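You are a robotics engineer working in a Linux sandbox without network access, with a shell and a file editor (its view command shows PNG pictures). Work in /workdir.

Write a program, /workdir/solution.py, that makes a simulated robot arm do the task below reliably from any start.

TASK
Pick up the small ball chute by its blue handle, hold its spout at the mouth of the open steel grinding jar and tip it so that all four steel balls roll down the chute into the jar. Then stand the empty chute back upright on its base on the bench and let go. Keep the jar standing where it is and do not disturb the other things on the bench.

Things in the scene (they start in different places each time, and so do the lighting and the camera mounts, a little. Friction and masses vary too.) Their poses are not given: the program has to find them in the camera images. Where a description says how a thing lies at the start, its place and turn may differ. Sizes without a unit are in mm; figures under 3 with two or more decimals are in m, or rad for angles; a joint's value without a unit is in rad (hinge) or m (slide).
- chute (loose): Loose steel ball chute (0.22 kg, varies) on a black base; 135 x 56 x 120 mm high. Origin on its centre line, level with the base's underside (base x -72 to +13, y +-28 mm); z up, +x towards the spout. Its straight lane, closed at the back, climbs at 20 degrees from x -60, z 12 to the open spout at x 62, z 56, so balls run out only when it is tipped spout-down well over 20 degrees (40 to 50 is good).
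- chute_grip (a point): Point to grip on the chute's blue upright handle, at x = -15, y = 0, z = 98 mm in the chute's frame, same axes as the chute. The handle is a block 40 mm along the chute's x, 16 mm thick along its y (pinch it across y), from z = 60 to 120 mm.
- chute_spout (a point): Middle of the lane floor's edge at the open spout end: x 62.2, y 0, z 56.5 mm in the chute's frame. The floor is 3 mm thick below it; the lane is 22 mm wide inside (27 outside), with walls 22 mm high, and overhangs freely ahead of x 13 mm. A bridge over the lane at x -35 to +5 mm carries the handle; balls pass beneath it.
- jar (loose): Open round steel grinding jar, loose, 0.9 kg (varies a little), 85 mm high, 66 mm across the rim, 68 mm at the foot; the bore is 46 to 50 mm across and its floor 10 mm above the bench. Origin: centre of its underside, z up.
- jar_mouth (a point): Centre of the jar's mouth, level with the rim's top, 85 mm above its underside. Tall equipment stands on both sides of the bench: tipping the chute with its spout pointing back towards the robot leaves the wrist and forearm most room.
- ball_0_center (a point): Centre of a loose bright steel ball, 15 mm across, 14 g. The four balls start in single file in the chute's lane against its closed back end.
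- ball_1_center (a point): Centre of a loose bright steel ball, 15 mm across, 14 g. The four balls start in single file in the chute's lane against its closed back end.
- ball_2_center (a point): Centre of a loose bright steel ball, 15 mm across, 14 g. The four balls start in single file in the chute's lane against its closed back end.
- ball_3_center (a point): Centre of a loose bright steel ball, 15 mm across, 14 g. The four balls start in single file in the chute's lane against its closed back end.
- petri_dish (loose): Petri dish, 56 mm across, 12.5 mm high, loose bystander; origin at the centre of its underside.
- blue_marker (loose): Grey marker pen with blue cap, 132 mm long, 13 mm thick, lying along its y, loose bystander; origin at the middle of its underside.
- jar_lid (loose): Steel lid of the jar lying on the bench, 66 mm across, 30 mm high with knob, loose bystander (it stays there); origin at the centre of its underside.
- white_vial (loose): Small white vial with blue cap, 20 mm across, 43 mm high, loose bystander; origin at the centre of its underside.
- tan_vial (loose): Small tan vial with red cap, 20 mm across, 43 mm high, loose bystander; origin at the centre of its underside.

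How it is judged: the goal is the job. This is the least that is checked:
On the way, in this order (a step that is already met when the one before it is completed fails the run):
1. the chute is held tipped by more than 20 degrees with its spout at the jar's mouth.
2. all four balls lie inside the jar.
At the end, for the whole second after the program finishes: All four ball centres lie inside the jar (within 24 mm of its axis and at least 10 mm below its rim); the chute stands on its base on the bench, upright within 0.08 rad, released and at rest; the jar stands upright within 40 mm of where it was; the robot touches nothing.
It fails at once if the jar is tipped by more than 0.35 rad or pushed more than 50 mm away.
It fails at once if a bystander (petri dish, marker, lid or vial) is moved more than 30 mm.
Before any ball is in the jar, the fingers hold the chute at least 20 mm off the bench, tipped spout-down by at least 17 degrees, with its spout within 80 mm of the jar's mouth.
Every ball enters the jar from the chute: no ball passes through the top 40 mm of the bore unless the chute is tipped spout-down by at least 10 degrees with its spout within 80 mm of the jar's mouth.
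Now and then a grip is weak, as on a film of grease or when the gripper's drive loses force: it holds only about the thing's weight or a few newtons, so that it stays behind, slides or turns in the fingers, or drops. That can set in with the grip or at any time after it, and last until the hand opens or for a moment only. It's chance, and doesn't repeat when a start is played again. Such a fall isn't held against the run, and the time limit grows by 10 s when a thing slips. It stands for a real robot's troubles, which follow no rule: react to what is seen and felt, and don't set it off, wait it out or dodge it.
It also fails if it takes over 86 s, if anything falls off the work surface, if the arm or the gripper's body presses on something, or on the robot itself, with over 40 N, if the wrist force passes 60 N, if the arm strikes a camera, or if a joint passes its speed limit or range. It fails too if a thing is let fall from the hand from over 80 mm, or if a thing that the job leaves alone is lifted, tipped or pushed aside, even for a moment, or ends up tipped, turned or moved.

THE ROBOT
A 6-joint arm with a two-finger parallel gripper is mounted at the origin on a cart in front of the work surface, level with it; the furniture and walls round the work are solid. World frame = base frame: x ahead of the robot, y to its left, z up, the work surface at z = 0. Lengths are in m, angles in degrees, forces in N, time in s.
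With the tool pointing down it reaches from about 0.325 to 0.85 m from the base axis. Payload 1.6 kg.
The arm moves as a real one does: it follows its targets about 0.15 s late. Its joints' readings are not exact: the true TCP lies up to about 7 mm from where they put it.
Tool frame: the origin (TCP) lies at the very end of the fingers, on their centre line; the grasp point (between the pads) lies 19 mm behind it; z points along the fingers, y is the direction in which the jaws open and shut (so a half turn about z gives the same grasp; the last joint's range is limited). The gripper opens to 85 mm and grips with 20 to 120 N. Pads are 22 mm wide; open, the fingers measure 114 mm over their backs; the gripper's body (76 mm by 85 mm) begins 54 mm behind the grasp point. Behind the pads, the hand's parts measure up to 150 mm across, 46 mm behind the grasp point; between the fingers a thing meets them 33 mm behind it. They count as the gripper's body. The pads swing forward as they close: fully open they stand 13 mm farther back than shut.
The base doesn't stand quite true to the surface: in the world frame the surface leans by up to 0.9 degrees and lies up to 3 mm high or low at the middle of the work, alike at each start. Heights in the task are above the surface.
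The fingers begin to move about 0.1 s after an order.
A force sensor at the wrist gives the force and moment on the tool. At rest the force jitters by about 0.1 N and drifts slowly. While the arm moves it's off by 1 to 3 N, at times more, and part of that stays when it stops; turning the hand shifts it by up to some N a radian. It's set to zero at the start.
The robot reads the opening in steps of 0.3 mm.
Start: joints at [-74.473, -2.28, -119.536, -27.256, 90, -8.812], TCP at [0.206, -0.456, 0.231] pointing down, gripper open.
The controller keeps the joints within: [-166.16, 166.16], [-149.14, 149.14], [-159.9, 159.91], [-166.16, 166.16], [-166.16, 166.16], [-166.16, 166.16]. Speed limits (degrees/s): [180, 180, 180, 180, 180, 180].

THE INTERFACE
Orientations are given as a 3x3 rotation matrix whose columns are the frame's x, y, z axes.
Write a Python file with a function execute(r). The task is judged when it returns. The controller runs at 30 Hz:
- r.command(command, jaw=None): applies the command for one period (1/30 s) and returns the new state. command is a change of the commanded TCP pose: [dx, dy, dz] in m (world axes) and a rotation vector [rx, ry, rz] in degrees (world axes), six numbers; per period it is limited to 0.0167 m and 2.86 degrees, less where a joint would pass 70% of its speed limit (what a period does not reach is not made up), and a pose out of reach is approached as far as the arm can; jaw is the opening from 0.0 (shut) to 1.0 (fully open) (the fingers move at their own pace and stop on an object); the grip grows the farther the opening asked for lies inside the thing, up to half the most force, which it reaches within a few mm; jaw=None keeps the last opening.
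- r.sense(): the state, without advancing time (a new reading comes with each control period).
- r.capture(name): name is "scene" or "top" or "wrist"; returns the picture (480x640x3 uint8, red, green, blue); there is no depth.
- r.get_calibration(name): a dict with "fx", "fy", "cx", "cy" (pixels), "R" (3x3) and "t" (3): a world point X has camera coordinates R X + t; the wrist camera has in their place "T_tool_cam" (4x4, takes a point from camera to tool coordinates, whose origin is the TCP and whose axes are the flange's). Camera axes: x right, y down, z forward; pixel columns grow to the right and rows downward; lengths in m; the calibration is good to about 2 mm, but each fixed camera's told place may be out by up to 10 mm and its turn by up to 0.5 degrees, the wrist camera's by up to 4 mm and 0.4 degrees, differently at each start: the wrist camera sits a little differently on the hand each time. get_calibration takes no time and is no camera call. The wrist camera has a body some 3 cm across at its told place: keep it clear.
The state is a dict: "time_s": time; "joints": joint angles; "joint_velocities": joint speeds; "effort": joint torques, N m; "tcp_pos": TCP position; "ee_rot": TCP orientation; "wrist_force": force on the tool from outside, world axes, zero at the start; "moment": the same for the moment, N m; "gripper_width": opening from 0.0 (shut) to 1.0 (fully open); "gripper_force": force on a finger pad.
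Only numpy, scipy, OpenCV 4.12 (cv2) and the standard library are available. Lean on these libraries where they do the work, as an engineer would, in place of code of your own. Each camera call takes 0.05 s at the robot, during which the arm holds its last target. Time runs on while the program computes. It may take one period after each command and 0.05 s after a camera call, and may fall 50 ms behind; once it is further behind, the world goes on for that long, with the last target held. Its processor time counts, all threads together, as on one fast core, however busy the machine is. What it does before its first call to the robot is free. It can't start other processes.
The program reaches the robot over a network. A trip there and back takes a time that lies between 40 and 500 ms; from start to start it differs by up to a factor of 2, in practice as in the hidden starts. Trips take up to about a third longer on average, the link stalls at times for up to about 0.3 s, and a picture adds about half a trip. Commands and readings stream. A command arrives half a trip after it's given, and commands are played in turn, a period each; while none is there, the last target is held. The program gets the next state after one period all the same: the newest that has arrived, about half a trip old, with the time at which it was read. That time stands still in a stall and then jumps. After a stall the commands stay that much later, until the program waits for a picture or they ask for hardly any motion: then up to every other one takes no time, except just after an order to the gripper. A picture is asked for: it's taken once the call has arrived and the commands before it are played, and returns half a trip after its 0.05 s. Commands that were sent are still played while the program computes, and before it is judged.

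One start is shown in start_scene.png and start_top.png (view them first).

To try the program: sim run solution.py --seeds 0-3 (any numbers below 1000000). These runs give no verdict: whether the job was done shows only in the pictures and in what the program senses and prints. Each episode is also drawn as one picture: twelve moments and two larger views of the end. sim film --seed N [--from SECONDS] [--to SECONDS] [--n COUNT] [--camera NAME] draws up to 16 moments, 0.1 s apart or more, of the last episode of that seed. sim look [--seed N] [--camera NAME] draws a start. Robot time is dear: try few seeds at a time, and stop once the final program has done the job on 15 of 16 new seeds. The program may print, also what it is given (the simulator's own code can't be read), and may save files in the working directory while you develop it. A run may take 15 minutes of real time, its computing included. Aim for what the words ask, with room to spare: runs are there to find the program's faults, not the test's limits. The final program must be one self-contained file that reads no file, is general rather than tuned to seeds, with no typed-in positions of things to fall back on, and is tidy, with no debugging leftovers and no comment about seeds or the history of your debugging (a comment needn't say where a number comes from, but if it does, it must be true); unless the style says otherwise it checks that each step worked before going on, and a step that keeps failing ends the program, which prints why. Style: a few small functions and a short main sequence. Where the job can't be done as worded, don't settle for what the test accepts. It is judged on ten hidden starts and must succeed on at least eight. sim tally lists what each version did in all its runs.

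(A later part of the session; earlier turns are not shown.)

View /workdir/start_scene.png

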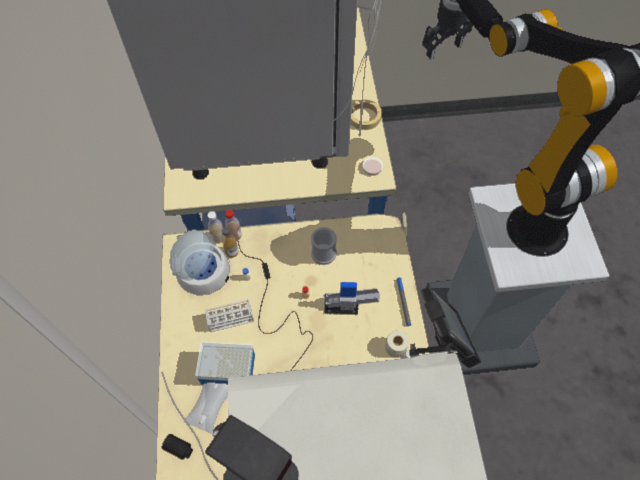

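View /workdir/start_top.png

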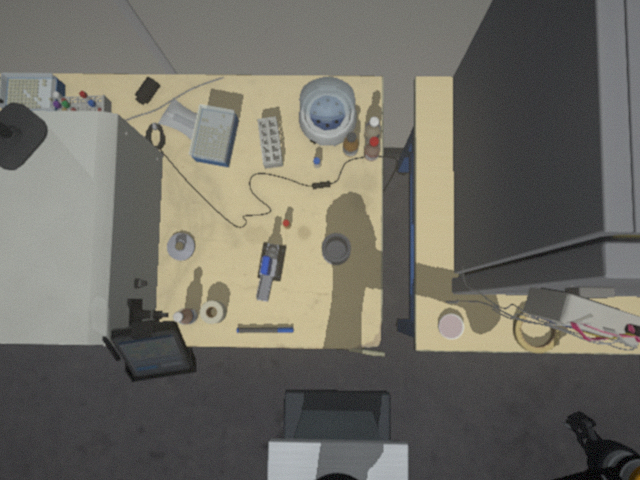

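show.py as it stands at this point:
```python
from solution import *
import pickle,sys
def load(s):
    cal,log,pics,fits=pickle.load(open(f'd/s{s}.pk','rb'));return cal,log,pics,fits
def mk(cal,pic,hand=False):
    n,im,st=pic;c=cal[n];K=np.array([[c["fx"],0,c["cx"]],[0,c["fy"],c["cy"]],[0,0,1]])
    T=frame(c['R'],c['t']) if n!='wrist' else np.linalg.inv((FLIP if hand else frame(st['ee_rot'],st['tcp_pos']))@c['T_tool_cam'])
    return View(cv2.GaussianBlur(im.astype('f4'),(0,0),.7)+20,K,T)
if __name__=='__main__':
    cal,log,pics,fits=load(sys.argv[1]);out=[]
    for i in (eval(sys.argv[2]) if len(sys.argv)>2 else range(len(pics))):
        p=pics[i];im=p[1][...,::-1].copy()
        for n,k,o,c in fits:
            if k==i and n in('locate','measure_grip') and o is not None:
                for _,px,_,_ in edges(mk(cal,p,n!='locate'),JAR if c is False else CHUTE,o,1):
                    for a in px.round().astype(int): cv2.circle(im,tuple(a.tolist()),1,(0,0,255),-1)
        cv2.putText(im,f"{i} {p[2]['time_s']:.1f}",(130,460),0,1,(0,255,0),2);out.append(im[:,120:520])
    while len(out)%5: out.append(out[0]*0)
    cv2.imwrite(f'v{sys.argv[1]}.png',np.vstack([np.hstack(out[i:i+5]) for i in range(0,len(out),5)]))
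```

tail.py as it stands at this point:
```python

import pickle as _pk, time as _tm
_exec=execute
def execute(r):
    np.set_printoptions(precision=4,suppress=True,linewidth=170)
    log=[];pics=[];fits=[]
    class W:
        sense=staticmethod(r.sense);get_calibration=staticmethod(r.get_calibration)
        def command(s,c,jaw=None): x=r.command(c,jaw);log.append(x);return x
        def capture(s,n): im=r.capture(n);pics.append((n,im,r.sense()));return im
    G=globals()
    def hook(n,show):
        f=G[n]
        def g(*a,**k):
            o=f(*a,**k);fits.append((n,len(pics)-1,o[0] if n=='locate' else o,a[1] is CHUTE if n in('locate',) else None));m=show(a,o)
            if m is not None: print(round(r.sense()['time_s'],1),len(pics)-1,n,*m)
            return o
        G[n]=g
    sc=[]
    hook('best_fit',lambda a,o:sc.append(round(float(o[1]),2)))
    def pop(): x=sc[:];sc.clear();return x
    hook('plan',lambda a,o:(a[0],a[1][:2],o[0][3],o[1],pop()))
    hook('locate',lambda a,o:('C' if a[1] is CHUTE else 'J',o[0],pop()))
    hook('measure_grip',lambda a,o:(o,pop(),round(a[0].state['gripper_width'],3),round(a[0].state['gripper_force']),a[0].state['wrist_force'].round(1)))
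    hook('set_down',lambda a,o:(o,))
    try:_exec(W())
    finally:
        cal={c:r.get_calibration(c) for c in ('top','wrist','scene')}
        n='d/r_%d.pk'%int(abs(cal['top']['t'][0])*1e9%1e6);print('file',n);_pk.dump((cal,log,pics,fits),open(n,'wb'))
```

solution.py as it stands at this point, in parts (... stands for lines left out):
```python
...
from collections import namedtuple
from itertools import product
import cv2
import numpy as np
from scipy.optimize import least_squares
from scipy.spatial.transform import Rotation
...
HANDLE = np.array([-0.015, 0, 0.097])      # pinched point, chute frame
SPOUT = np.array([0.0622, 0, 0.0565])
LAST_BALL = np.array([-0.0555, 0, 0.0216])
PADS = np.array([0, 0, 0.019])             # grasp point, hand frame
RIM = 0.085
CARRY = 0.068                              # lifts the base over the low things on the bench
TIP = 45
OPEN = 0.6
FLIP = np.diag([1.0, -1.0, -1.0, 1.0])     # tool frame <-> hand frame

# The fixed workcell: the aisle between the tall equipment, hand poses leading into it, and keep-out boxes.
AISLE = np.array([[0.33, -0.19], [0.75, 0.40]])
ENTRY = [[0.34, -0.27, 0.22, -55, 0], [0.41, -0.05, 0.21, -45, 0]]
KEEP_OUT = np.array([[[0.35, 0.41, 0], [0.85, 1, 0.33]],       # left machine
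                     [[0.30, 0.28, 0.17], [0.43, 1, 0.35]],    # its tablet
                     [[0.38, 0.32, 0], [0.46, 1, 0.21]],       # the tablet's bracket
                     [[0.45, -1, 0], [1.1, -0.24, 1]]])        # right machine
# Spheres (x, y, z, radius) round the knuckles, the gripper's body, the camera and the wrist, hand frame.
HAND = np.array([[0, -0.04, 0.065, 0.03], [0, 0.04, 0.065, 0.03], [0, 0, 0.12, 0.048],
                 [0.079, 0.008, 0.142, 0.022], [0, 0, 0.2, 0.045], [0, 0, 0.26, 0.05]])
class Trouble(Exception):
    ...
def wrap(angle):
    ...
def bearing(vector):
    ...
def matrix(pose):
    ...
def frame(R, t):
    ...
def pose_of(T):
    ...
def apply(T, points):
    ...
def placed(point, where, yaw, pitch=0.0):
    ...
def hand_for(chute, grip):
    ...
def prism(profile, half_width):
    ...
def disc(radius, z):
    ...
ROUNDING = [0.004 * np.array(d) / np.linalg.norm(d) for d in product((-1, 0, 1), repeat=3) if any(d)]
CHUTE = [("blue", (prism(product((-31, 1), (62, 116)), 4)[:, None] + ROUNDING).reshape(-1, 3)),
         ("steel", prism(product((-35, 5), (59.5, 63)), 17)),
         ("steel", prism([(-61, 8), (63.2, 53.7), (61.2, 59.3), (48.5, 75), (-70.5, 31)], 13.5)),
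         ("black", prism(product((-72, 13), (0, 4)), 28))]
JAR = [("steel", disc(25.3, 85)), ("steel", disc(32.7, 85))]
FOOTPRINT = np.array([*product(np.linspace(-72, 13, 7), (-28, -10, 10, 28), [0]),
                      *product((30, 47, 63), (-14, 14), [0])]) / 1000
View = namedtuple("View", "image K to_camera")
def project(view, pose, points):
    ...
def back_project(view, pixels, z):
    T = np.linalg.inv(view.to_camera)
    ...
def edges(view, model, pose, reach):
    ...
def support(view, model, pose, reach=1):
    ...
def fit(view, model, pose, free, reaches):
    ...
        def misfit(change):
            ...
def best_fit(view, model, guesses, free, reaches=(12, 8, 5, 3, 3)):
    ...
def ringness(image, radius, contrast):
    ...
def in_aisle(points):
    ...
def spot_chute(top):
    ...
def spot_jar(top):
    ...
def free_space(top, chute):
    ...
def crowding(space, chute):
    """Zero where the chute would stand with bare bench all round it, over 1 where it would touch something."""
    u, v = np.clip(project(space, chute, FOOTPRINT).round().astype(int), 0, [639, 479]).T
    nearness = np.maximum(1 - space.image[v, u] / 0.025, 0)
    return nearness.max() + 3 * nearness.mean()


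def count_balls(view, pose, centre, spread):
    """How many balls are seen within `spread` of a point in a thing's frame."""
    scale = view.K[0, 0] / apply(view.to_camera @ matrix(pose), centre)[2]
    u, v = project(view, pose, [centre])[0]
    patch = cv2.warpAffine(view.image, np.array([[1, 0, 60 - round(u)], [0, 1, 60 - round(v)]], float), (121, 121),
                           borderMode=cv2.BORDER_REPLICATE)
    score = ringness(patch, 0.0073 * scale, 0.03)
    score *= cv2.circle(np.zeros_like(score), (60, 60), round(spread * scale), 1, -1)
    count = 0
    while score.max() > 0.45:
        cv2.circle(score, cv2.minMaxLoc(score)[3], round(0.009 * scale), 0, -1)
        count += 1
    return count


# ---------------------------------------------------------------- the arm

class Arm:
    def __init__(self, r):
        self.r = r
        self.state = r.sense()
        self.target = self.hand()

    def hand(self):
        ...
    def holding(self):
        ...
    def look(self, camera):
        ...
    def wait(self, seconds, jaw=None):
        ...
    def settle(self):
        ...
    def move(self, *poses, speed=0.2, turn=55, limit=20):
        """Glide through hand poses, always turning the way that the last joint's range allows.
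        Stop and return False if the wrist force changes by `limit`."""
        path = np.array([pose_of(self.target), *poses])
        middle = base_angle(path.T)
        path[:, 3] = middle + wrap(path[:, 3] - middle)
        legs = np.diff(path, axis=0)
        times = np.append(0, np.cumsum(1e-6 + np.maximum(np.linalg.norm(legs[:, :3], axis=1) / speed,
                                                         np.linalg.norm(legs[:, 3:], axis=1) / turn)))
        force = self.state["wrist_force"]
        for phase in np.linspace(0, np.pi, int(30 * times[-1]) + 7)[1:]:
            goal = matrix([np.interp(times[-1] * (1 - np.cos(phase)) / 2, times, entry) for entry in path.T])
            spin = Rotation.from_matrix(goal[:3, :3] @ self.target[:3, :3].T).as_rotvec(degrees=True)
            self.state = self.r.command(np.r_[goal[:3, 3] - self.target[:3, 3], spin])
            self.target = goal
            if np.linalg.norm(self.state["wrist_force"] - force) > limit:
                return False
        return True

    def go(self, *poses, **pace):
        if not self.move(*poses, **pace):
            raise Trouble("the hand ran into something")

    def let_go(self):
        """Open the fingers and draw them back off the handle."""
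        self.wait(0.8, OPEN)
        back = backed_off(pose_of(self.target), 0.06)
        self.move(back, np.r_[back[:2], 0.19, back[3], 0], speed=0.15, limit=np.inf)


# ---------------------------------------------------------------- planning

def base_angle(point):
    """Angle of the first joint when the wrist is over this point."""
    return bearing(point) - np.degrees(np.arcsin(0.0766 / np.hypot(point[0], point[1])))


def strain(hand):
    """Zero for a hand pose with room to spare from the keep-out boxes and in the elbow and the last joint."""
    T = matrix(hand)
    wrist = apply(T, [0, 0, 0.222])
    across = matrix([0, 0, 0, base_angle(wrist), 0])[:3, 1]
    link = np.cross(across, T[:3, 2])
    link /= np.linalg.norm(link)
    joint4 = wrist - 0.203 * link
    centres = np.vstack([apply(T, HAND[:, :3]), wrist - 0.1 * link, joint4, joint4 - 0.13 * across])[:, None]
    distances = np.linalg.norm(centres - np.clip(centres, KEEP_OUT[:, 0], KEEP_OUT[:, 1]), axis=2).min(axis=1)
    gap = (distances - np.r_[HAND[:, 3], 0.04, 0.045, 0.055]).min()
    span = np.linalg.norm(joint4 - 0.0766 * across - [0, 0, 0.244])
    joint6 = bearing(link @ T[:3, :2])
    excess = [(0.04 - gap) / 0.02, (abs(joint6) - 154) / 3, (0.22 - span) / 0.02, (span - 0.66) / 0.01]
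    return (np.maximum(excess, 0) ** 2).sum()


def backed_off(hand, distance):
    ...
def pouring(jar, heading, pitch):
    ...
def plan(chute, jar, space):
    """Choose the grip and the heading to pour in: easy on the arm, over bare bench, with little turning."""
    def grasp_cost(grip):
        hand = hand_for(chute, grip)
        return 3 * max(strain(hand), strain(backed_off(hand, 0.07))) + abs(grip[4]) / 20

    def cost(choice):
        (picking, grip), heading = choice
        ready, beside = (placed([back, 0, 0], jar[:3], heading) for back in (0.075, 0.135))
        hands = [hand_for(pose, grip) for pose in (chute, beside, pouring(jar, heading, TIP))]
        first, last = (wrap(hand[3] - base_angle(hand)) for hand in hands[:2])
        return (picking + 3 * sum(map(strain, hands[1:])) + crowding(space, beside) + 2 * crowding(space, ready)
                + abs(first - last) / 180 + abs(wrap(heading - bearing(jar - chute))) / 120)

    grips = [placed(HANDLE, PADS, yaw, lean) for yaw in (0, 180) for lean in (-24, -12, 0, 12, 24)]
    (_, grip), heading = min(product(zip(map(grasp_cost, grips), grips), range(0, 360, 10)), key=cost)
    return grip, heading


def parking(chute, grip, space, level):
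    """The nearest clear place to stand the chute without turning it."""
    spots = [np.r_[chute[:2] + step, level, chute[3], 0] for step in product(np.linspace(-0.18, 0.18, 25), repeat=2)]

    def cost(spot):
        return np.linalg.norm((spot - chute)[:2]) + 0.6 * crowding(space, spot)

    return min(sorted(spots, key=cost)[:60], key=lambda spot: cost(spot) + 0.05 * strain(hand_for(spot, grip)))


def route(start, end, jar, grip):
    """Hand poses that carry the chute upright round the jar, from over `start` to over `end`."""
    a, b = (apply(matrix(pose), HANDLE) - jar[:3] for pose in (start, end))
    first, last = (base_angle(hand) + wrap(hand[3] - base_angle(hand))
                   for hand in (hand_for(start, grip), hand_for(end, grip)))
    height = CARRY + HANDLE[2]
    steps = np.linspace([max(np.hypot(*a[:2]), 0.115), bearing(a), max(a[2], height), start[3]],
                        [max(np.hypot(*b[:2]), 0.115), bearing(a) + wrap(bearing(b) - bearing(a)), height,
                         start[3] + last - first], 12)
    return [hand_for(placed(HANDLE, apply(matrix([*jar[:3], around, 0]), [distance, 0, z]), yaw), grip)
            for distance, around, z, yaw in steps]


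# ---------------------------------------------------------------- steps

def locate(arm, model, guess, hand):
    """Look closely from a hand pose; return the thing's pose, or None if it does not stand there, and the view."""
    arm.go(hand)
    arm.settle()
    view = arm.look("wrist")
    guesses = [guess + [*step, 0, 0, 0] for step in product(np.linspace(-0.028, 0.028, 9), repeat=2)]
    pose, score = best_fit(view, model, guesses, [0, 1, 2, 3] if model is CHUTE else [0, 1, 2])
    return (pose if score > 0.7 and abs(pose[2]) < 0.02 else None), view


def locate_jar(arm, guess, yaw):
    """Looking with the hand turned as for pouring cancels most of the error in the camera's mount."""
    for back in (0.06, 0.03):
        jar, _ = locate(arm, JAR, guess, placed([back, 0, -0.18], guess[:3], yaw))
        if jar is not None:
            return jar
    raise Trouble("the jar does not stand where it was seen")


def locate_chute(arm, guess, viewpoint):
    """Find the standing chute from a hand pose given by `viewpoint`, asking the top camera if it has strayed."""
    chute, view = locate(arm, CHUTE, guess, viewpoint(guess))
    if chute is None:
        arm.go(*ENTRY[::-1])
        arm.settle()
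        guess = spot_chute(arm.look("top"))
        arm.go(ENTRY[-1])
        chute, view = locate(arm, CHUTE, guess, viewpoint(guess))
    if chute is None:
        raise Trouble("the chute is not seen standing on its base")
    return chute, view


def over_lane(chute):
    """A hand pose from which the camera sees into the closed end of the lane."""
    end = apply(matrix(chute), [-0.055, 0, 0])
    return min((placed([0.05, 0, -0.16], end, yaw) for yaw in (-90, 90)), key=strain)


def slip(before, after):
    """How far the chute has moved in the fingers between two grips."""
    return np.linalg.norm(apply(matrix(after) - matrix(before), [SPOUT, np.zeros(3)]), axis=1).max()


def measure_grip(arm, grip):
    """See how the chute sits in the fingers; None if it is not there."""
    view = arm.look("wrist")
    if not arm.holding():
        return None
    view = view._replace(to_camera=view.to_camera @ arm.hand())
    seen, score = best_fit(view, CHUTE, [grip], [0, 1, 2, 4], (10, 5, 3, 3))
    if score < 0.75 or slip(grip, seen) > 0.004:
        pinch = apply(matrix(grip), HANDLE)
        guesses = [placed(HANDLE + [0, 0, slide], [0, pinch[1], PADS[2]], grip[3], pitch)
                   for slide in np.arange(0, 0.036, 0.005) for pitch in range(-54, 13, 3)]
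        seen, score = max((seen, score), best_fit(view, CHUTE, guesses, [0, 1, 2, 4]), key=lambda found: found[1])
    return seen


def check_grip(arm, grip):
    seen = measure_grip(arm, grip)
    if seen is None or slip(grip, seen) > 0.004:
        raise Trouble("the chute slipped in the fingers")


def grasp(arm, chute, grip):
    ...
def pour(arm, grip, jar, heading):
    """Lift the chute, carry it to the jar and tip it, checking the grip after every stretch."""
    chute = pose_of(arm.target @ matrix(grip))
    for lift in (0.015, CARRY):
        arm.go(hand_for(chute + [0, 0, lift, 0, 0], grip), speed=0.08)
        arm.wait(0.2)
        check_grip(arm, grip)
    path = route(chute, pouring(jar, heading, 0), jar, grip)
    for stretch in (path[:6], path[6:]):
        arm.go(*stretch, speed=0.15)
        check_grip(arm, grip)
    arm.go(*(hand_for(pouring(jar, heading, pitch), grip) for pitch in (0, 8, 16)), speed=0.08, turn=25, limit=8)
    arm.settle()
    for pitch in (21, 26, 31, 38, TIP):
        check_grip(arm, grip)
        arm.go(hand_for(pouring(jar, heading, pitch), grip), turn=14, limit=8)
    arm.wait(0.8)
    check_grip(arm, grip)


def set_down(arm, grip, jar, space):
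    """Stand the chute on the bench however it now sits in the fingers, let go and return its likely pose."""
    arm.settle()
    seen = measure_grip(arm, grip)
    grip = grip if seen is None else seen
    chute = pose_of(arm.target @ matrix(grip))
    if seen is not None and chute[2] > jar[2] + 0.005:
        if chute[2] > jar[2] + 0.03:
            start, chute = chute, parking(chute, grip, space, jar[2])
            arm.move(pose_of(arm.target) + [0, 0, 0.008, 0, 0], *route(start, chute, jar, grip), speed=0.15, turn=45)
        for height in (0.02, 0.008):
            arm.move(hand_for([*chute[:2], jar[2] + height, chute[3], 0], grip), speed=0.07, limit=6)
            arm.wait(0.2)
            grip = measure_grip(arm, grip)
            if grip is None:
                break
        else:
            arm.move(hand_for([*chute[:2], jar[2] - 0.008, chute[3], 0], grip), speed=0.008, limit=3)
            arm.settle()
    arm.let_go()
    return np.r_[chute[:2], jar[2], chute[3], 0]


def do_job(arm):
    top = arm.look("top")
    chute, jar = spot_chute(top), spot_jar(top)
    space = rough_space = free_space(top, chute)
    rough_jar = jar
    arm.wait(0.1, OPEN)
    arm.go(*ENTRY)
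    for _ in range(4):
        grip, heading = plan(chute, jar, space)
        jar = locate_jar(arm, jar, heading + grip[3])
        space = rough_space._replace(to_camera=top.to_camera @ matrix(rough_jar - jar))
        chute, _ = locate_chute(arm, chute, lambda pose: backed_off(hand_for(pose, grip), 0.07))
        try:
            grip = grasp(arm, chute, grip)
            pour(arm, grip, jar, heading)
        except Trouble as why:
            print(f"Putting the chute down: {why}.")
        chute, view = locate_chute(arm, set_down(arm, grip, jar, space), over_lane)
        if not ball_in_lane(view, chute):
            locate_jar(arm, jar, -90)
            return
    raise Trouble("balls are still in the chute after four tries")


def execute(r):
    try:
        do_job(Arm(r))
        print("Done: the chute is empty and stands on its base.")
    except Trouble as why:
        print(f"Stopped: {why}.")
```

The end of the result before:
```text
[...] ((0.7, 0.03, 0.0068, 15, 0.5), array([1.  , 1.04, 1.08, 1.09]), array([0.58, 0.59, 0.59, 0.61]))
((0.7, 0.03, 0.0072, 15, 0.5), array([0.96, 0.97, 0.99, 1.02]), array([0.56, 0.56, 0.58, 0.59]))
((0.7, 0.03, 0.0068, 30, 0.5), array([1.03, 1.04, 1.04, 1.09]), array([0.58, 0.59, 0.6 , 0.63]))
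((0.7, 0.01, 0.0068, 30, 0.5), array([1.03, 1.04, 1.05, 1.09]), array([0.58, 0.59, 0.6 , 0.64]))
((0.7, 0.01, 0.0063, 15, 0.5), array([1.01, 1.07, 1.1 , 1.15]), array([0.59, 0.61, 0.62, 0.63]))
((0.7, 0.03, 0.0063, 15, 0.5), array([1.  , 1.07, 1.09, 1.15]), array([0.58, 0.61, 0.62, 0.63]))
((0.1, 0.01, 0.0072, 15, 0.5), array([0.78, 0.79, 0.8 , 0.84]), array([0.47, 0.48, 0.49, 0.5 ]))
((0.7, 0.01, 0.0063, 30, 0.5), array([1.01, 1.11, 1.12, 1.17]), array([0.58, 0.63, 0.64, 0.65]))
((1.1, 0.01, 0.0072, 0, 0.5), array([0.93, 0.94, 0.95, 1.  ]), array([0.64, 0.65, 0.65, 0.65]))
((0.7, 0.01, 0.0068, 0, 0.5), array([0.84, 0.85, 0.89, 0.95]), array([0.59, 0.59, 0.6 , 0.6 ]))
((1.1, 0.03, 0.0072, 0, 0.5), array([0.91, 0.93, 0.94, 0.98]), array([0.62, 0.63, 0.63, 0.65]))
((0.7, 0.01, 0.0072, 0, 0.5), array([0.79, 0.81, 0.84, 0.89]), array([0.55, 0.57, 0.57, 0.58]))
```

```bash
cd /workdir; cat > ed.py <<'E'
s=open('solution.py').read()
def sub(a,b,new):
    global s
    i=s.index(a);j=s.index(b,i) if b else len(s);s=s[:i]+new+s[j:];open('solution.py','w').write(s)
def rep(a,b):
    global s
    assert a in s,a
    s=s.replace(a,b);open('solution.py','w').write(s)
E
python3 - <<'E'
from ed import *
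rep('[[[0.35, 0.41, 0]','[[[0.35, 0.42, 0]')
sub('def count_balls','# ----','''def count_balls(view, pose, centre, spread):
    """How many balls (round shaded patches, less blue than the steel about them) lie near a point of a thing."""
    scale = view.K[0, 0] / apply(view.to_camera @ matrix(pose), centre)[2]
    patch = cv2.warpAffine(view.image, np.c_[np.eye(2), 60 - project(view, pose, [centre])[0].round()], (121, 121),
                           borderMode=cv2.BORDER_REPLICATE)
    patch = cv2.GaussianBlur(patch, (0, 0), 0.7)
    tint, around = (cv2.GaussianBlur(np.log(patch[..., 1] / patch[..., 2]), (0, 0), size * scale)
                    for size in (0.003, 0.005))
    score = (ringness(patch, 0.0068 * scale, 0.01) + ringness(patch, 0.0045 * scale, 0.01) / 2
             + np.clip(15 * (tint - around), -0.2, 0.2))
    score *= cv2.circle(np.zeros_like(score), (60, 60), round(spread * scale), 1, -1)
    count = 0
    while score.max() > 0.8:
        cv2.circle(score, cv2.minMaxLoc(score)[3], round(0.011 * scale), 0, -1)
        count += 1
    return count


''')
rep('''Stop and return False if the wrist force changes by `limit`."""''','''Stop and return False if the wrist force changes by `limit` or the fingers lose the handle."""''')
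rep('force = self.state["wrist_force"]\n','force, held = self.state["wrist_force"], self.holding()\n')
rep('- force) > limit:','- force) > limit or (held and not self.holding()):')
rep('"the hand ran into something"','"the hand ran into something or lost the chute"')
rep('''        self.move(back, np.r_[back[:2], 0.19, back[3], 0], speed=0.15, limit=np.inf)''','''        self.move(back, np.r_[back[:2], max(back[2], 0.19), back[3], 0], speed=0.15, limit=np.inf)''')
rep('''        self.wait(0.8, OPEN)
''','''        self.wait(0.8, OPEN)
        if self.state["gripper_width"] < OPEN - 0.1:
            self.wait(0.6)
''')
rep('''    return grip, heading
''','''    if max(strain(hand_for(pose, grip)) for pose in (chute, pouring(jar, heading, TIP))) > 6:
        raise Trouble("the arm has no room to pick up and tip the chute")
    return grip, heading
''')
sub('def locate(','def slip(','''def locate(arm, model, guess, hand):
    """Look closely from a hand pose; return the thing's pose, or None if it does not stand there, and the view."""
    arm.go(hand)
    arm.settle()
    view = arm.look("wrist")
    guesses = [guess + [*step, 0, 0, 0] for step in product(np.linspace(-0.028, 0.028, 9), repeat=2)]
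    pose, score = best_fit(view, model, guesses, [0, 1, 2, 3] if model is CHUTE else [0, 1, 2])
    if model is CHUTE:
        handle = apply(matrix(pose), HANDLE)
        guesses = [placed(HANDLE + [shift, 0, 0], handle, pose[3], pitch)
                   for shift in (-0.008, 0, 0.008) for pitch in range(-24, 25, 4)]
        propped, better = best_fit(view, model, guesses, [0, 1, 2, 3, 4])
        if better > score:
            pose, score = propped, better
    return (pose if score > 0.8 and abs(pose[2]) < 0.04 else None), view


def viewpoint(arm, point):
    """An easy hand pose from which the camera looks down on a point of the bench."""
    now = pose_of(arm.target)
    hands = [placed([0.06, 0, -0.175], point, now[3] + turn) for turn in range(0, 360, 20)]
    return min(hands, key=lambda hand: strain(hand) + abs(unwound(hand) - unwound(now)) / 180)


def locate_jar(arm, guess, hand):
    for shift in (0, 0.02):
        jar, view = locate(arm, JAR, guess, hand + [shift, 0, shift, 0, 0])
        if jar is not None:
            return jar, view
    raise Trouble("the jar does not stand where it was seen")


def locate_chute(arm, guess, hand_at):
    """Find the chute, looking from `hand_at(its pose)`; ask the top camera if it has strayed."""
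    chute, view = locate(arm, CHUTE, guess, hand_at(guess))
    if chute is None:
        arm.go(backed_off(pose_of(arm.target), 0.04), *ENTRY[::-1])
        guess = spot_chute(arm.look("top"))
        arm.go(ENTRY[-1])
        chute, view = locate(arm, CHUTE, guess, hand_at(guess))
    if chute is None:
        raise Trouble("the chute is not seen standing on its base")
    return chute, view


''')
rep('''def strain(''','''def unwound(hand):
    """The hand's yaw, counted so that turning between two such yaws stays within the last joint's range."""
    return base_angle(hand) + wrap(hand[3] - base_angle(hand))


def strain(''')
rep('''        middle = base_angle(path.T)
        path[:, 3] = middle + wrap(path[:, 3] - middle)
''','''        path[:, 3] = unwound(path.T)
''')
rep('''        first, last = (wrap(hand[3] - base_angle(hand)) for hand in hands[:2])
''','')
rep('abs(first - last) / 180','abs(unwound(hands[1]) - unwound(hands[0])) / 180')
sub('    first, last = (base_angle','    height = CARRY','''    turn = unwound(hand_for(end, grip)) - unwound(hand_for(start, grip))
''')
rep('start[3] + last - first]','start[3] + turn]')
sub('def pour(','    for stretch','''def lift(arm, grip):
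    start = pose_of(arm.target)
    for height in (0.015, CARRY):
        arm.go(start + [0, 0, height, 0, 0], speed=0.08)
        arm.wait(0.3)
        check_grip(arm, grip, 0.003)


def pour(arm, grip, jar, heading):
    """Carry the chute to the jar and tip it about its spout, checking the grip after every stretch."""
    path = route(pose_of(arm.target @ matrix(grip)), pouring(jar, heading, 0), jar, grip)
''')
rep('def check_grip(arm, grip):','def check_grip(arm, grip, tolerance=0.004):')
rep('seen is None or slip(grip, seen) > 0.004','seen is None or slip(grip, seen) > tolerance')
rep('''grip[3], pitch)
                   for slide in np.arange(0, 0.036, 0.005) for pitch in range(-54, 13, 3)]''','''grip[3], pitch)
                   for slide in np.arange(0, 0.036, 0.005)
                   for pitch in np.arange(min(grip[4], hanging) - 6, max(grip[4], hanging) + 7, 3)]''')
rep('''        pinch = apply(matrix(grip), HANDLE)
''','''        pinch = apply(matrix(grip), HANDLE)
        hanging = grip[4] - pose_of(arm.hand() @ matrix(grip))[4]
''')
sub('def set_down',None,'''def set_down(arm, grip, jar, space):
    """Stand the chute on the bench however it now sits in the fingers; return where it should be."""
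    arm.settle()
    seen = measure_grip(arm, grip)
    chute = pose_of(arm.target @ matrix(grip if seen is None else seen))
    spot = placed(HANDLE, np.r_[apply(matrix(chute), HANDLE)[:2], jar[2] + HANDLE[2]], chute[3])
    if seen is None or chute[2] < jar[2] + 0.005:
        return spot
    if chute[2] > jar[2] + 0.03 or abs(chute[4]) > 6:
        spot = parking(spot, seen, space)
        path = route(chute, spot, jar, seen)
        arm.move(pose_of(arm.target) + [0, 0, 0.008, 0, 0], *path, speed=0.15, turn=45)
        seen = measure_grip(arm, seen)
    for height, speed in ((0.03, 0.07), (0.011, 0.05), (-0.01, 0.008)):
        if seen is None:
            break
        chute = pose_of(arm.target @ matrix(seen))
        if chute[2] > spot[2] + height:
            lower = hand_for(spot + [0, 0, height, 0, np.clip(chute[4], -3, 3)], seen)
            if not arm.move(lower, speed=speed, turn=30, limit=3 if height < 0 else 8) or height < 0:
                break
            seen = measure_grip(arm, seen)
    arm.settle()
    return spot


def do_job(arm):
    top = arm.look("top")
    chute, rough_jar = spot_chute(top), spot_jar(top)
    jar, space, loaded = rough_jar, free_space(top, chute), True
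    arm.wait(0.1, OPEN)
    arm.go(*ENTRY)
    for _ in range(5):
        grip, heading = plan(chute, jar, space)
        if loaded:
            # Looking with the hand turned as for pouring cancels most of the error in the camera's mount.
            jar, _ = locate_jar(arm, jar, placed([0.06, 0, -0.18], jar[:3], heading + grip[3]))
            space = space._replace(to_camera=top.to_camera @ matrix(rough_jar - jar))
        chute, _ = locate_chute(arm, chute, lambda pose: backed_off(hand_for(pose, grip), 0.07))
        poured = False
        try:
            grip = grasp(arm, chute, grip)
            lift(arm, grip)
            if loaded:
                pour(arm, grip, jar, heading)
                poured = True
        except Trouble as why:
            print(f"Putting the chute down: {why}.")
        chute = set_down(arm, grip, jar, space)
        arm.let_go()
        chute, view = locate_chute(arm, chute, lambda pose: viewpoint(arm, apply(matrix(pose), [LAST_BALL[0], 0, 0])))
        loaded = count_balls(view, chute, LAST_BALL, 0.005) > 0
        if abs(chute[4]) < 4 and (poured or not loaded):
            jar, view = locate_jar(arm, jar, viewpoint(arm, jar[:3]))
            balls = count_balls(view, jar, [0, 0, 0.018], 0.018)
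            if balls >= 4:
                return
            if poured and not loaded:
                raise Trouble(f"the chute is empty, but only {balls} balls are seen in the jar")
            loaded = True
    raise Trouble("the chute is not emptied and upright after five tries")


def execute(r):
    try:
        do_job(Arm(r))
        print("Done: four balls are seen in the jar and the chute stands on its base.")
    except Trouble as why:
        print(f"Stopped: {why}.")
''')
sub('def parking','    return min(sorted','''def parking(chute, grip, space):
    """The clear place nearest to a standing pose of the chute, without turning it."""
    spots = [chute + [*step, 0, 0, 0] for step in product(np.linspace(-0.18, 0.18, 25), repeat=2)]

    def cost(spot):
        return np.linalg.norm(spot - chute) + 0.6 * crowding(space, spot)

''')
t=open('tail.py').read()
t=t.replace("        def command(s,c,jaw=None): x=r.command(c,jaw);log.append(x);return x",'''        def command(s,c,jaw=None):
            if F and F['on'] is None and len(pics)>=F['pic']:
                F['n']-=1
                if F['n']<0: F['on']=True;F['j']=r.sense()['gripper_width']-.002;print('inject',r.sense()['time_s'])
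            if F and F['on']:
                F['dur']-=1
                if jaw is not None: F['on']=False
                elif F['dur']<0 : F['on']=False;jaw=0.
                elif F['f']==0: jaw=.23
                else: F['j']+=np.clip(r.sense()['gripper_force']-F['f'],-4,8)*.00005;jaw=F['j']
            x=r.command(c,jaw);log.append(x);return x''').replace("log=[];","F=INJECT and dict(zip(('pic','n','f','dur','on'),INJECT+(None,)));log=[];")
t=t.replace("    hook('set_down'","    hook('count_balls',lambda a,o:(o,))\n    hook('set_down'").replace("o[0][3],o[1]","o[0][3:],o[1]")
open('tail.py','w').write(t)
E
cat > run.sh <<'E'
(cat solution.py tail.py; echo "INJECT=${2:-None}") > dbg.py; sim run dbg.py --seeds $1 | tee out.txt
awk '/^seed [0-9]+:/{s=$2+0} /file d\//{system("mv "$2" d/s"s".pk")}' out.txt
E
bash run.sh 34; bash run.sh 12 "(8,0,3.,999)"
```

```text
seed 34: ran (40.71 s, 1.01 s of it while the program computed)
  peaks (forces smoothed over 0.04 s; joint_speed as a share of its limit): {'wrist_N': 18.31, 'joint_speed': 0.45}
  printed:
    3.1 0 plan [  0.5559   0.3122  -0.     201.6107   0.    ] [ 0.5057 -0.0456] [180.  24.] 240 [0.96]
    6.2 1 locate J [ 0.5098 -0.0423  0.0042  0.      0.    ] [1.0]
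    10.0 2 locate C [  0.5633   0.32     0.0019 202.1692   1.5125] [0.96, 0.96]
    13.1 3 measure_grip [  0.0264   0.0006  -0.0756 180.      25.2295] [0.92] 0.18 60 [-0.1  0.3  5.8]
    14.1 4 measure_grip [  0.0263   0.0007  -0.0755 180.      24.9434] [0.93] 0.18 58 [-0.   0.4 -3.4]
    15.8 5 measure_grip [  0.026    0.0007  -0.0752 180.      24.4017] [0.93] 0.18 58 [ 0.1  0.2 -3. ]
    17.2 6 measure_grip [  0.0265   0.0006  -0.0757 180.      25.3364] [0.92] 0.18 58 [ 0.1 -0.  -2.7]
    18.8 7 measure_grip [  0.0258   0.0008  -0.0748 180.      23.8943] [0.91] 0.18 59 [-0.3  0.3 -2.8]
    20.9 8 measure_grip [  0.0256   0.0007  -0.075  180.      23.7745] [0.94] 0.18 58 [ 0.1 -0.  -2.9]
    21.8 9 measure_grip [  0.0256   0.0007  -0.075  180.      23.7783] [0.94] 0.18 58 [-0.2  0.2 -3.2]
    22.6 10 measure_grip [  0.0262   0.0006  -0.0755 180.      25.1379] [0.93] 0.18 58 [ 0.5  0.1 -2.8]
    23.5 11 measure_grip [  0.0254   0.0009  -0.0749 180.      23.5529] [0.94] 0.18 59 [ 0.5  0.3 -2.2]
    24.6 12 measure_grip [  0.0254   0.0009  -0.0749 180.      23.5669] [0.93] 0.18 59 [ 0.2  0.1 -2.4]
    26.4 13 measure_grip [  0.026    0.0007  -0.0758 180.      25.1806] [0.95] 0.18 59 [ 0.3  0.3 -2.1]
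    27.2 14 measure_grip [  0.0254   0.0008  -0.0751 180.      23.6277] [0.94] 0.18 59 [ 0.3  0.4 -2.1]
    29.4 15 measure_grip [  0.0256   0.0009  -0.0748 180.      23.65  ] [0.91] 0.18 59 [ 0.1  0.1 -2.6]
    30.6 16 measure_grip [  0.0257   0.0009  -0.0748 180.      23.682 ] [0.91] 0.18 59 [ 0.3  0.1 -2.4]
    31.5 17 measure_grip [  0.0257   0.0009  -0.0748 180.      23.6795] [0.92] 0.18 59 [ 0.2 -0.1 -2.3]
    33.8 17 set_down [   0.476     0.0528    0.0042 -120.0012    0.    ]
    37.3 18 locate C [   0.4789    0.052     0.0015 -121.1257    0.    ] [0.98, 0.97]
    37.3 18 count_balls 0
    39.2 19 locate J [ 0.5098 -0.0424  0.0045  0.      0.    ] [1.0]
    39.2 19 count_balls 4
    Done: four balls are seen in the jar and the chute stands on its base.
    file d/r_516812.pk
seed 34 drawn, picture: /workdir/pics/film_11_34.png
1 run
seed 12: ran (61.06 s, 2.17 s of it while the program computed)
  peaks (forces smoothed over 0.04 s; joint_speed as a share of its limit): {'wrist_N': 16.52, 'joint_speed': 0.4}
  printed:
    3.1 0 plan [  0.5352   0.1459  -0.     304.024    0.    ] [ 0.6005 -0.0218] [0. 0.] 270 [1.0]
    5.4 1 locate J [ 0.6069 -0.042   0.007   0.      0.    ] [1.0]
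    7.6 2 locate C [  0.5392   0.1348   0.0055 304.8042  -0.3728] [0.98, 0.99]
    10.7 3 measure_grip [ 0.016  -0.0002 -0.0785  0.      0.2653] [0.91] 0.18 60 [-0.6 -0.2  1.4]
    11.7 4 measure_grip [ 0.0161 -0.0002 -0.0786  0.      0.1373] [0.91] 0.18 60 [-0.3  0.3 -2.8]
    13.1 5 measure_grip [ 0.0161 -0.0002 -0.0786  0.      0.1507] [0.91] 0.18 60 [-0.6  0.5 -3.1]
    14.0 6 measure_grip [ 0.016  -0.0002 -0.0785  0.      0.2621] [0.91] 0.18 60 [ 0.2 -0.1 -3.1]
    14.9 7 measure_grip [ 0.0163 -0.0002 -0.0784  0.      0.1684] [0.91] 0.18 60 [-0.6  0.  -2.6]
    inject 14.8583
    17.1 8 measure_grip [ 0.0085  0.0007 -0.1415  0.     -2.2156] [0.46, 0.65] 0.187 0 [-0.4  0.3  0.4]
    Putting the chute down: the chute slipped in the fingers.
    18.0 9 measure_grip [ 0.0055 -0.0006 -0.1132  0.      2.5892] [0.44, 0.5] 0.183 0 [-0.5  0.2  0.3]
    19.2 10 measure_grip [-0.016   0.0008 -0.1326  0.      9.4556] [0.4, 0.43] 0.18 0 [-0.6  0.4  0.1]
    20.1 11 measure_grip [-0.0218  0.0014 -0.14    0.     11.7402] [0.49, 0.48] 0.18 0 [-0.7  0.3  0.1]
    20.9 12 measure_grip [ 0.0076  0.0028 -0.1352  0.      1.9441] [0.52, 0.6] 0.176 0 [-0.3  0.   0.1]
    25.8 12 set_down [  0.6064   0.0775   0.007  -90.014    0.    ]
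    29.0 13 locate C [  0.6083   0.053    0.0044 -93.1331   0.    ] [0.96, 0.96]
    29.0 13 count_balls 1
    29.1 13 plan [  0.6083   0.053    0.0044 -93.1331   0.    ] [ 0.6069 -0.042 ] [ 0. 12.] 270 []
    31.1 14 locate J [ 0.6068 -0.043   0.0068  0.      0.    ] [0.99]
    33.0 15 locate C [  0.6077   0.0537   0.0063 -92.6494   0.    ] [0.99, 0.99]
    36.0 16 measure_grip [-0.0046 -0.0001 -0.0789  0.     12.1864] [0.88] 0.18 61 [-0.6  0.6  3.4]
    37.0 17 measure_grip [-0.0047 -0.0001 -0.0787  0.     12.3344] [0.87] 0.18 60 [-0.3  0.6 -3. ]
    38.5 18 measure_grip [-0.0045 -0.0001 -0.079   0.     12.0933] [0.89] 0.18 60 [-0.7  0.2 -2.7]
    39.0 19 measure_grip [-0.0047 -0.0001 -0.0786  0.     12.3467] [0.88] 0.18 60 [-0.3  0.  -2.3]
    39.6 20 measure_grip [-0.0046 -0.0001 -0.0785  0.     12.3896] [0.89] 0.18 60 [-0.6  0.4 -2.9]
    41.9 21 measure_grip [-0.0047 -0.0002 -0.0788  0.     12.302 ] [0.88] 0.18 60 [-0.3  0.3 -2.7]
    42.7 22 measure_grip [-0.0047 -0.0002 -0.0788  0.     12.3376] [0.88] 0.18 60 [-0.3 -0.2 -2.9]
    43.5 23 measure_grip [-0.0047 -0.0002 -0.079   0.     12.2604] [0.87] 0.18 60 [-0.4  0.2 -3.1]
    44.4 24 measure_grip [-0.0043 -0.0003 -0.0793  0.     11.9077] [0.88] 0.18 62 [-0.4 -0.4 -2.1]
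    45.4 25 measure_grip [-0.0043 -0.0003 -0.0795  0.     11.8577] [0.89] 0.18 62 [-0.6  0.1 -2.2]
    47.2 26 measure_grip [-0.0044 -0.0003 -0.0796  0.     11.8367] [0.88] 0.18 62 [-0.8  0.4 -2. ]
    48.0 27 measure_grip [-0.0044 -0.0003 -0.0794  0.     11.9157] [0.88] 0.18 62 [-0.7  0.3 -2.1]
    50.3 28 measure_grip [-0.0041 -0.0002 -0.0791  0.     11.8491] [0.88] 0.18 62 [-0.3 -0.  -2.5]
    51.5 29 measure_grip [-0.0043 -0.0002 -0.0786  0.     12.1304] [0.88] 0.18 62 [-0.5  0.2 -2.3]
    52.3 30 measure_grip [-0.0043 -0.0002 -0.0786  0.     12.1845] [0.87] 0.18 62 [-0.5  0.  -2.4]
    54.5 30 set_down [  0.5316  -0.0055   0.0068 -90.0025   0.    ]
    57.9 31 locate C [  0.534   -0.0067   0.0029 -91.4954   0.    ] [0.96, 0.96]
    57.9 31 count_balls 0
    59.6 32 locate J [ 0.6068 -0.0428  0.0069  0.      0.    ] [1.0]
    59.6 32 count_balls 4
    Done: four balls are seen in the jar and the chute stands on its base.
    file d/r_289546.pk
seed 12 drawn, picture: /workdir/pics/film_12_12.png
1 run
```

```bash
cd /workdir; cat > t2.py <<'E'
from show import *
np.set_printoptions(precision=2,suppress=True,linewidth=170)
D=[];G={}
for s in (10,12,20,21,22,25,34):
    cal,log,pics,fits=load(s)
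    for n,k,o,c in fits:
        if n=='locate' and c: D.append((mk(cal,pics[k]),o,[0,1,2,3,4]))
        if n=='measure_grip' and not(s==12 and k<16):
            G.setdefault(s,[]).append((mk(cal,pics[k],1),o))
            if k%6==0:D.append((mk(cal,pics[k],1),o,[0,1,2,3,4]))
P=dict(r=4,hb=58,bw=17,bz=63,bt=3.5,wx=48.5,wz=75,lip=3,bx=-70.5,bh=31,base=4,lx=-61,bl=20)
def model(r,hb,bw,bz,bt,wx,wz,lip,bx,bh,base,lx,bl):
    return [("blue", (prism(product((-35+r, 5-r), (hb+r, 120-r)), 8-r)[:, None] + r/4 * np.array(ROUNDING)).reshape(-1, 3)),
    ("steel", prism(product((-15-bl, bl-15), (bz-bt, bz)), bw)),
    ("steel", prism([(lx, 8), (63.2, 53.7), (62.2-.342*lip, 56.5+.94*lip), (wx, wz), (bx, bh)], 13.5)),
    ("black", prism(product((-72, 13), (0, base)), 28))]
def cost(P):
    m=model(**P);c=[]
    for v,x,f in D:
        p=fit(v,m,x,f,(4,3))
        st=np.concatenate([e[3] for e in edges(v,m,p,3)]);o=np.arange(-3,4);pk=o[st.argmax(1)];w=np.maximum(st,1e-3)**2*(abs(o-pk[:,None])<=1);f=w@o/w.sum(1)
        c.append(np.log1p((f/.7)**2).mean())
    return np.mean(c)
def jit(P,re=(10,5,3,3)):
    for s,L in G.items():
        X=[fit(v,model(**P),L[0][1],[0,1,2,4],re) for v,_ in L];print(s,X[0][3],round(max(slip(a,b) for a in X for b in X)*1e3,1),np.array(X)[:,4])
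jit(P);b=cost(P)
for d in (2,1,1,.5):
    for k in P:
        for sg in (d,-d):
            Q={**P,k:P[k]+sg};c=cost(Q)
            if c<b-.001:b=c;P=Q;break
    print(b,P)
jit(P);jit(P,(8,5,3,3,2,2))
E
python3 t2.py; python3 show.py 34 "[2,3,7,10,11]"
```

View /workdir/v34.png

```text
10 180.0 0.8 [1.33 1.23 1.29 1.22 1.17 1.19 1.37 1.39 1.21 1.26 1.13 1.12 1.21 1.21]
12 0.0 1.2 [12.17 12.33 12.09 12.35 12.39 12.3  12.34 12.25 11.91 11.86 11.84 11.93 11.87 12.13 12.18]
20 180.0 1.7 [-0.91 -0.85 -1.07 -0.92 -0.63 -0.81 -0.74 -0.79 -1.22 -1.16 -1.16 -1.16 -0.94 -0.94]
21 0.0 0.8 [1.36 1.28 1.41 1.35 1.19 1.32 1.21 1.26 1.23 1.3  1.2  1.19 1.1  1.21]
22 180.0 1.4 [1.01 0.95 0.83 0.92 0.86 0.81 0.81 0.89 0.92 0.51 0.45 0.4  0.46 0.48]
25 0.0 1.3 [-0.56 -0.68 -0.56 -0.24 -0.12 -0.28 -0.22 -0.3  -0.54 -0.56 -0.36 -0.52 -0.28 -0.33]
34 180.0 3.4 [25.08 24.94 24.4  25.34 23.89 23.77 23.78 25.14 23.55 23.57 25.18 23.63 23.65 23.66 23.7 ]
0.8674162731529635 {'r': 4, 'hb': 60, 'bw': 17, 'bz': 63, 'bt': 3.5, 'wx': 50.5, 'wz': 75, 'lip': 3, 'bx': -70.5, 'bh': 31, 'base': 4, 'lx': -59, 'bl': 20}
0.833386547131682 {'r': 4, 'hb': 60, 'bw': 17, 'bz': 63, 'bt': 3.5, 'wx': 50.5, 'wz': 75, 'lip': 3, 'bx': -69.5, 'bh': 30, 'base': 3, 'lx': -59, 'bl': 19}
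0.816845916169287 {'r': 4, 'hb': 60, 'bw': 17, 'bz': 62, 'bt': 3.5, 'wx': 50.5, 'wz': 75, 'lip': 3, 'bx': -69.5, 'bh': 29, 'base': 3, 'lx': -59, 'bl': 19}
0.8104251381335178 {'r': 4, 'hb': 59.5, 'bw': 17, 'bz': 61.5, 'bt': 3.5, 'wx': 50.5, 'wz': 75.5, 'lip': 3, 'bx': -69.5, 'bh': 29, 'base': 3, 'lx': -59, 'bl': 19}
10 180.0 0.9 [0.88 0.79 0.85 0.82 0.81 0.82 0.93 0.91 0.82 0.66 0.52 0.53 0.72 0.74]
12 0.0 1.4 [12.4  12.13 12.09 12.   12.22 12.44 12.23 12.44 11.94 11.92 11.8  11.95 11.93 11.99 11.93]
20 180.0 1.0 [-1.24 -1.19 -1.31 -1.22 -1.08 -1.17 -1.14 -1.22 -1.42 -1.41 -1.38 -1.36 -1.3  -1.27]
21 0.0 1.1 [1.1  1.13 1.15 1.37 1.05 1.44 1.43 1.31 1.23 1.12 1.12 1.04 1.2  1.25]
22 180.0 2.0 [0.8  0.66 0.66 0.64 0.69 0.59 0.69 0.66 0.65 0.18 0.03 0.08 0.11 0.28]
25 0.0 0.8 [-0.28 -0.33 -0.27 -0.15  0.06 -0.07 -0.05 -0.07 -0.22 -0.24 -0.16 -0.21 -0.12 -0.05]
34 180.0 0.9 [23.84 23.75 23.74 23.61 23.76 23.87 23.87 23.84 23.68 23.62 23.74 23.73 23.47 23.51 23.54]
10 180.0 0.6 [0.99 0.88 0.92 0.89 0.9  0.88 0.97 0.95 0.85 0.81 0.67 0.67 0.75 0.79]
12 0.0 1.0 [12.42 12.27 12.12 12.   12.23 12.44 12.26 12.44 11.94 11.95 12.   11.98 11.93 12.05 12.03]
20 180.0 1.0 [-1.26 -1.25 -1.32 -1.25 -1.1  -1.21 -1.16 -1.27 -1.49 -1.47 -1.46 -1.45 -1.3  -1.33]
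21 0.0 1.3 [0.54 0.69 0.77 0.62 0.88 1.35 1.3  1.22 1.15 0.99 1.02 0.96 0.77 0.9 ]
22 180.0 1.8 [0.71 0.68 0.66 0.59 0.61 0.54 0.56 0.63 0.59 0.15 0.02 0.05 0.1  0.17]
25 0.0 0.9 [-0.44 -0.65 -0.43 -0.27  0.02 -0.09 -0.08 -0.06 -0.18 -0.18 -0.14 -0.2  -0.11 -0.04]
34 180.0 0.8 [23.83 23.76 23.74 23.61 23.78 23.88 23.86 23.85 23.69 23.68 23.75 23.75 23.48 23.5  23.53]
```

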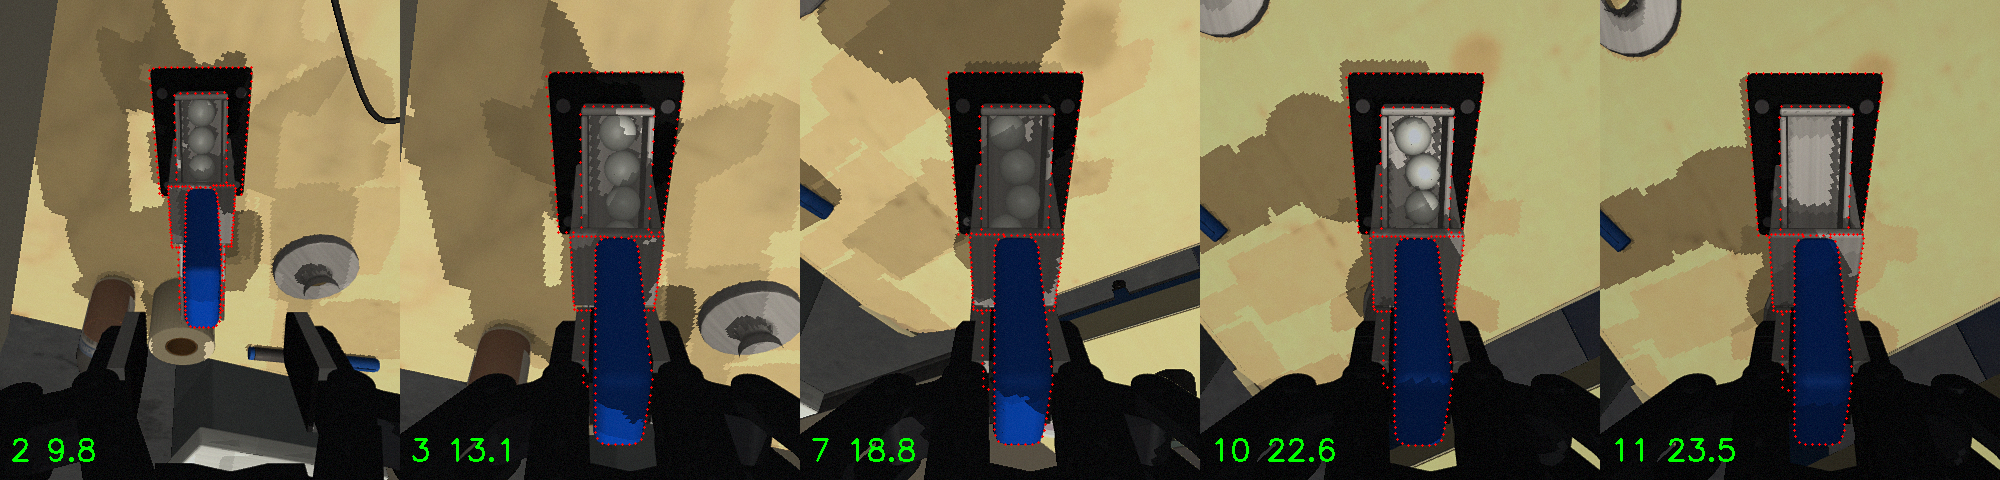

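```bash
cd /workdir; python3 - <<'E'
from ed import *
sub('CHUTE = [','JAR = ','''CHUTE = [("blue", (prism(product((-31, 1), (63.5, 116)), 4)[:, None] + ROUNDING).reshape(-1, 3)),
         ("steel", prism(product((-34, 4), (58, 61.5)), 17)),
         ("steel", prism([(-59, 8), (63.2, 53.7), (61.2, 59.3), (50.5, 75.5), (-69.5, 29)], 13.5)),
         ("black", prism(product((-72, 13), (0, 3)), 28))]
''')
rep('''found[1])
    return seen
''','''found[1])
    return seen if score > 0.75 or arm.state["gripper_force"] > 1 else None
''')
from show import *
cal,log,pics,fits=load(12)
print([(round(s['time_s'],2),round(s['gripper_force'],1),round(s['gripper_width'],3),float(s['wrist_force'][2].round(1))) for s in log if 14.8<s['time_s']<16.2])
E
```

```text
[(14.89, 59.8, 0.18, -2.9), (14.92, 59.8, 0.18, -2.9), (14.96, 59.8, 0.18, -3.0), (14.99, 59.8, 0.18, -2.9), (15.03, 59.8, 0.18, -3.0), (15.05, 59.8, 0.18, -2.9), (15.09, 59.8, 0.18, -2.9), (15.12, 59.8, 0.18, -3.0), (15.15, 59.8, 0.18, -3.0), (15.18, 59.8, 0.18, -3.1), (15.22, 59.8, 0.18, -3.1), (15.26, 48.7, 0.18, -3.0), (15.29, 43.2, 0.183, -3.1), (15.32, 40.8, 0.183, -3.1), (15.36, 38.5, 0.183, -3.2), (15.39, 36.3, 0.183, -2.7), (15.43, 34.0, 0.183, -3.3), (15.46, 31.8, 0.183, -3.0), (15.49, 29.6, 0.183, -3.2), (15.52, 28.0, 0.183, -2.9), (15.56, 25.1, 0.183, -3.2), (15.59, 22.8, 0.183, -3.0), (15.62, 20.6, 0.183, -2.8), (15.66, 18.4, 0.183, -2.0), (15.69, 16.1, 0.187, -2.7), (15.72, 13.9, 0.187, -3.2), (15.76, 11.7, 0.187, -3.2), (15.79, 9.5, 0.187, -3.0), (15.82, 7.4, 0.187, -3.2), (15.86, 5.3, 0.187, -3.0), (15.89, 2.6, 0.187, -3.0), (15.93, 0.6, 0.187, -1.3), (15.94, 0.1, 0.187, 0.1), (15.99, 0.1, 0.187, -0.1), (16.02, 0.0, 0.187, -0.1), (16.06, 0.0, 0.19, 0.2), (16.07, 0.0, 0.19, 0.2), (16.12, 0.0, 0.19, 0.4), (16.16, 0.0, 0.19, 0.3), (16.19, 0.0, 0.19, 0.4)]
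```

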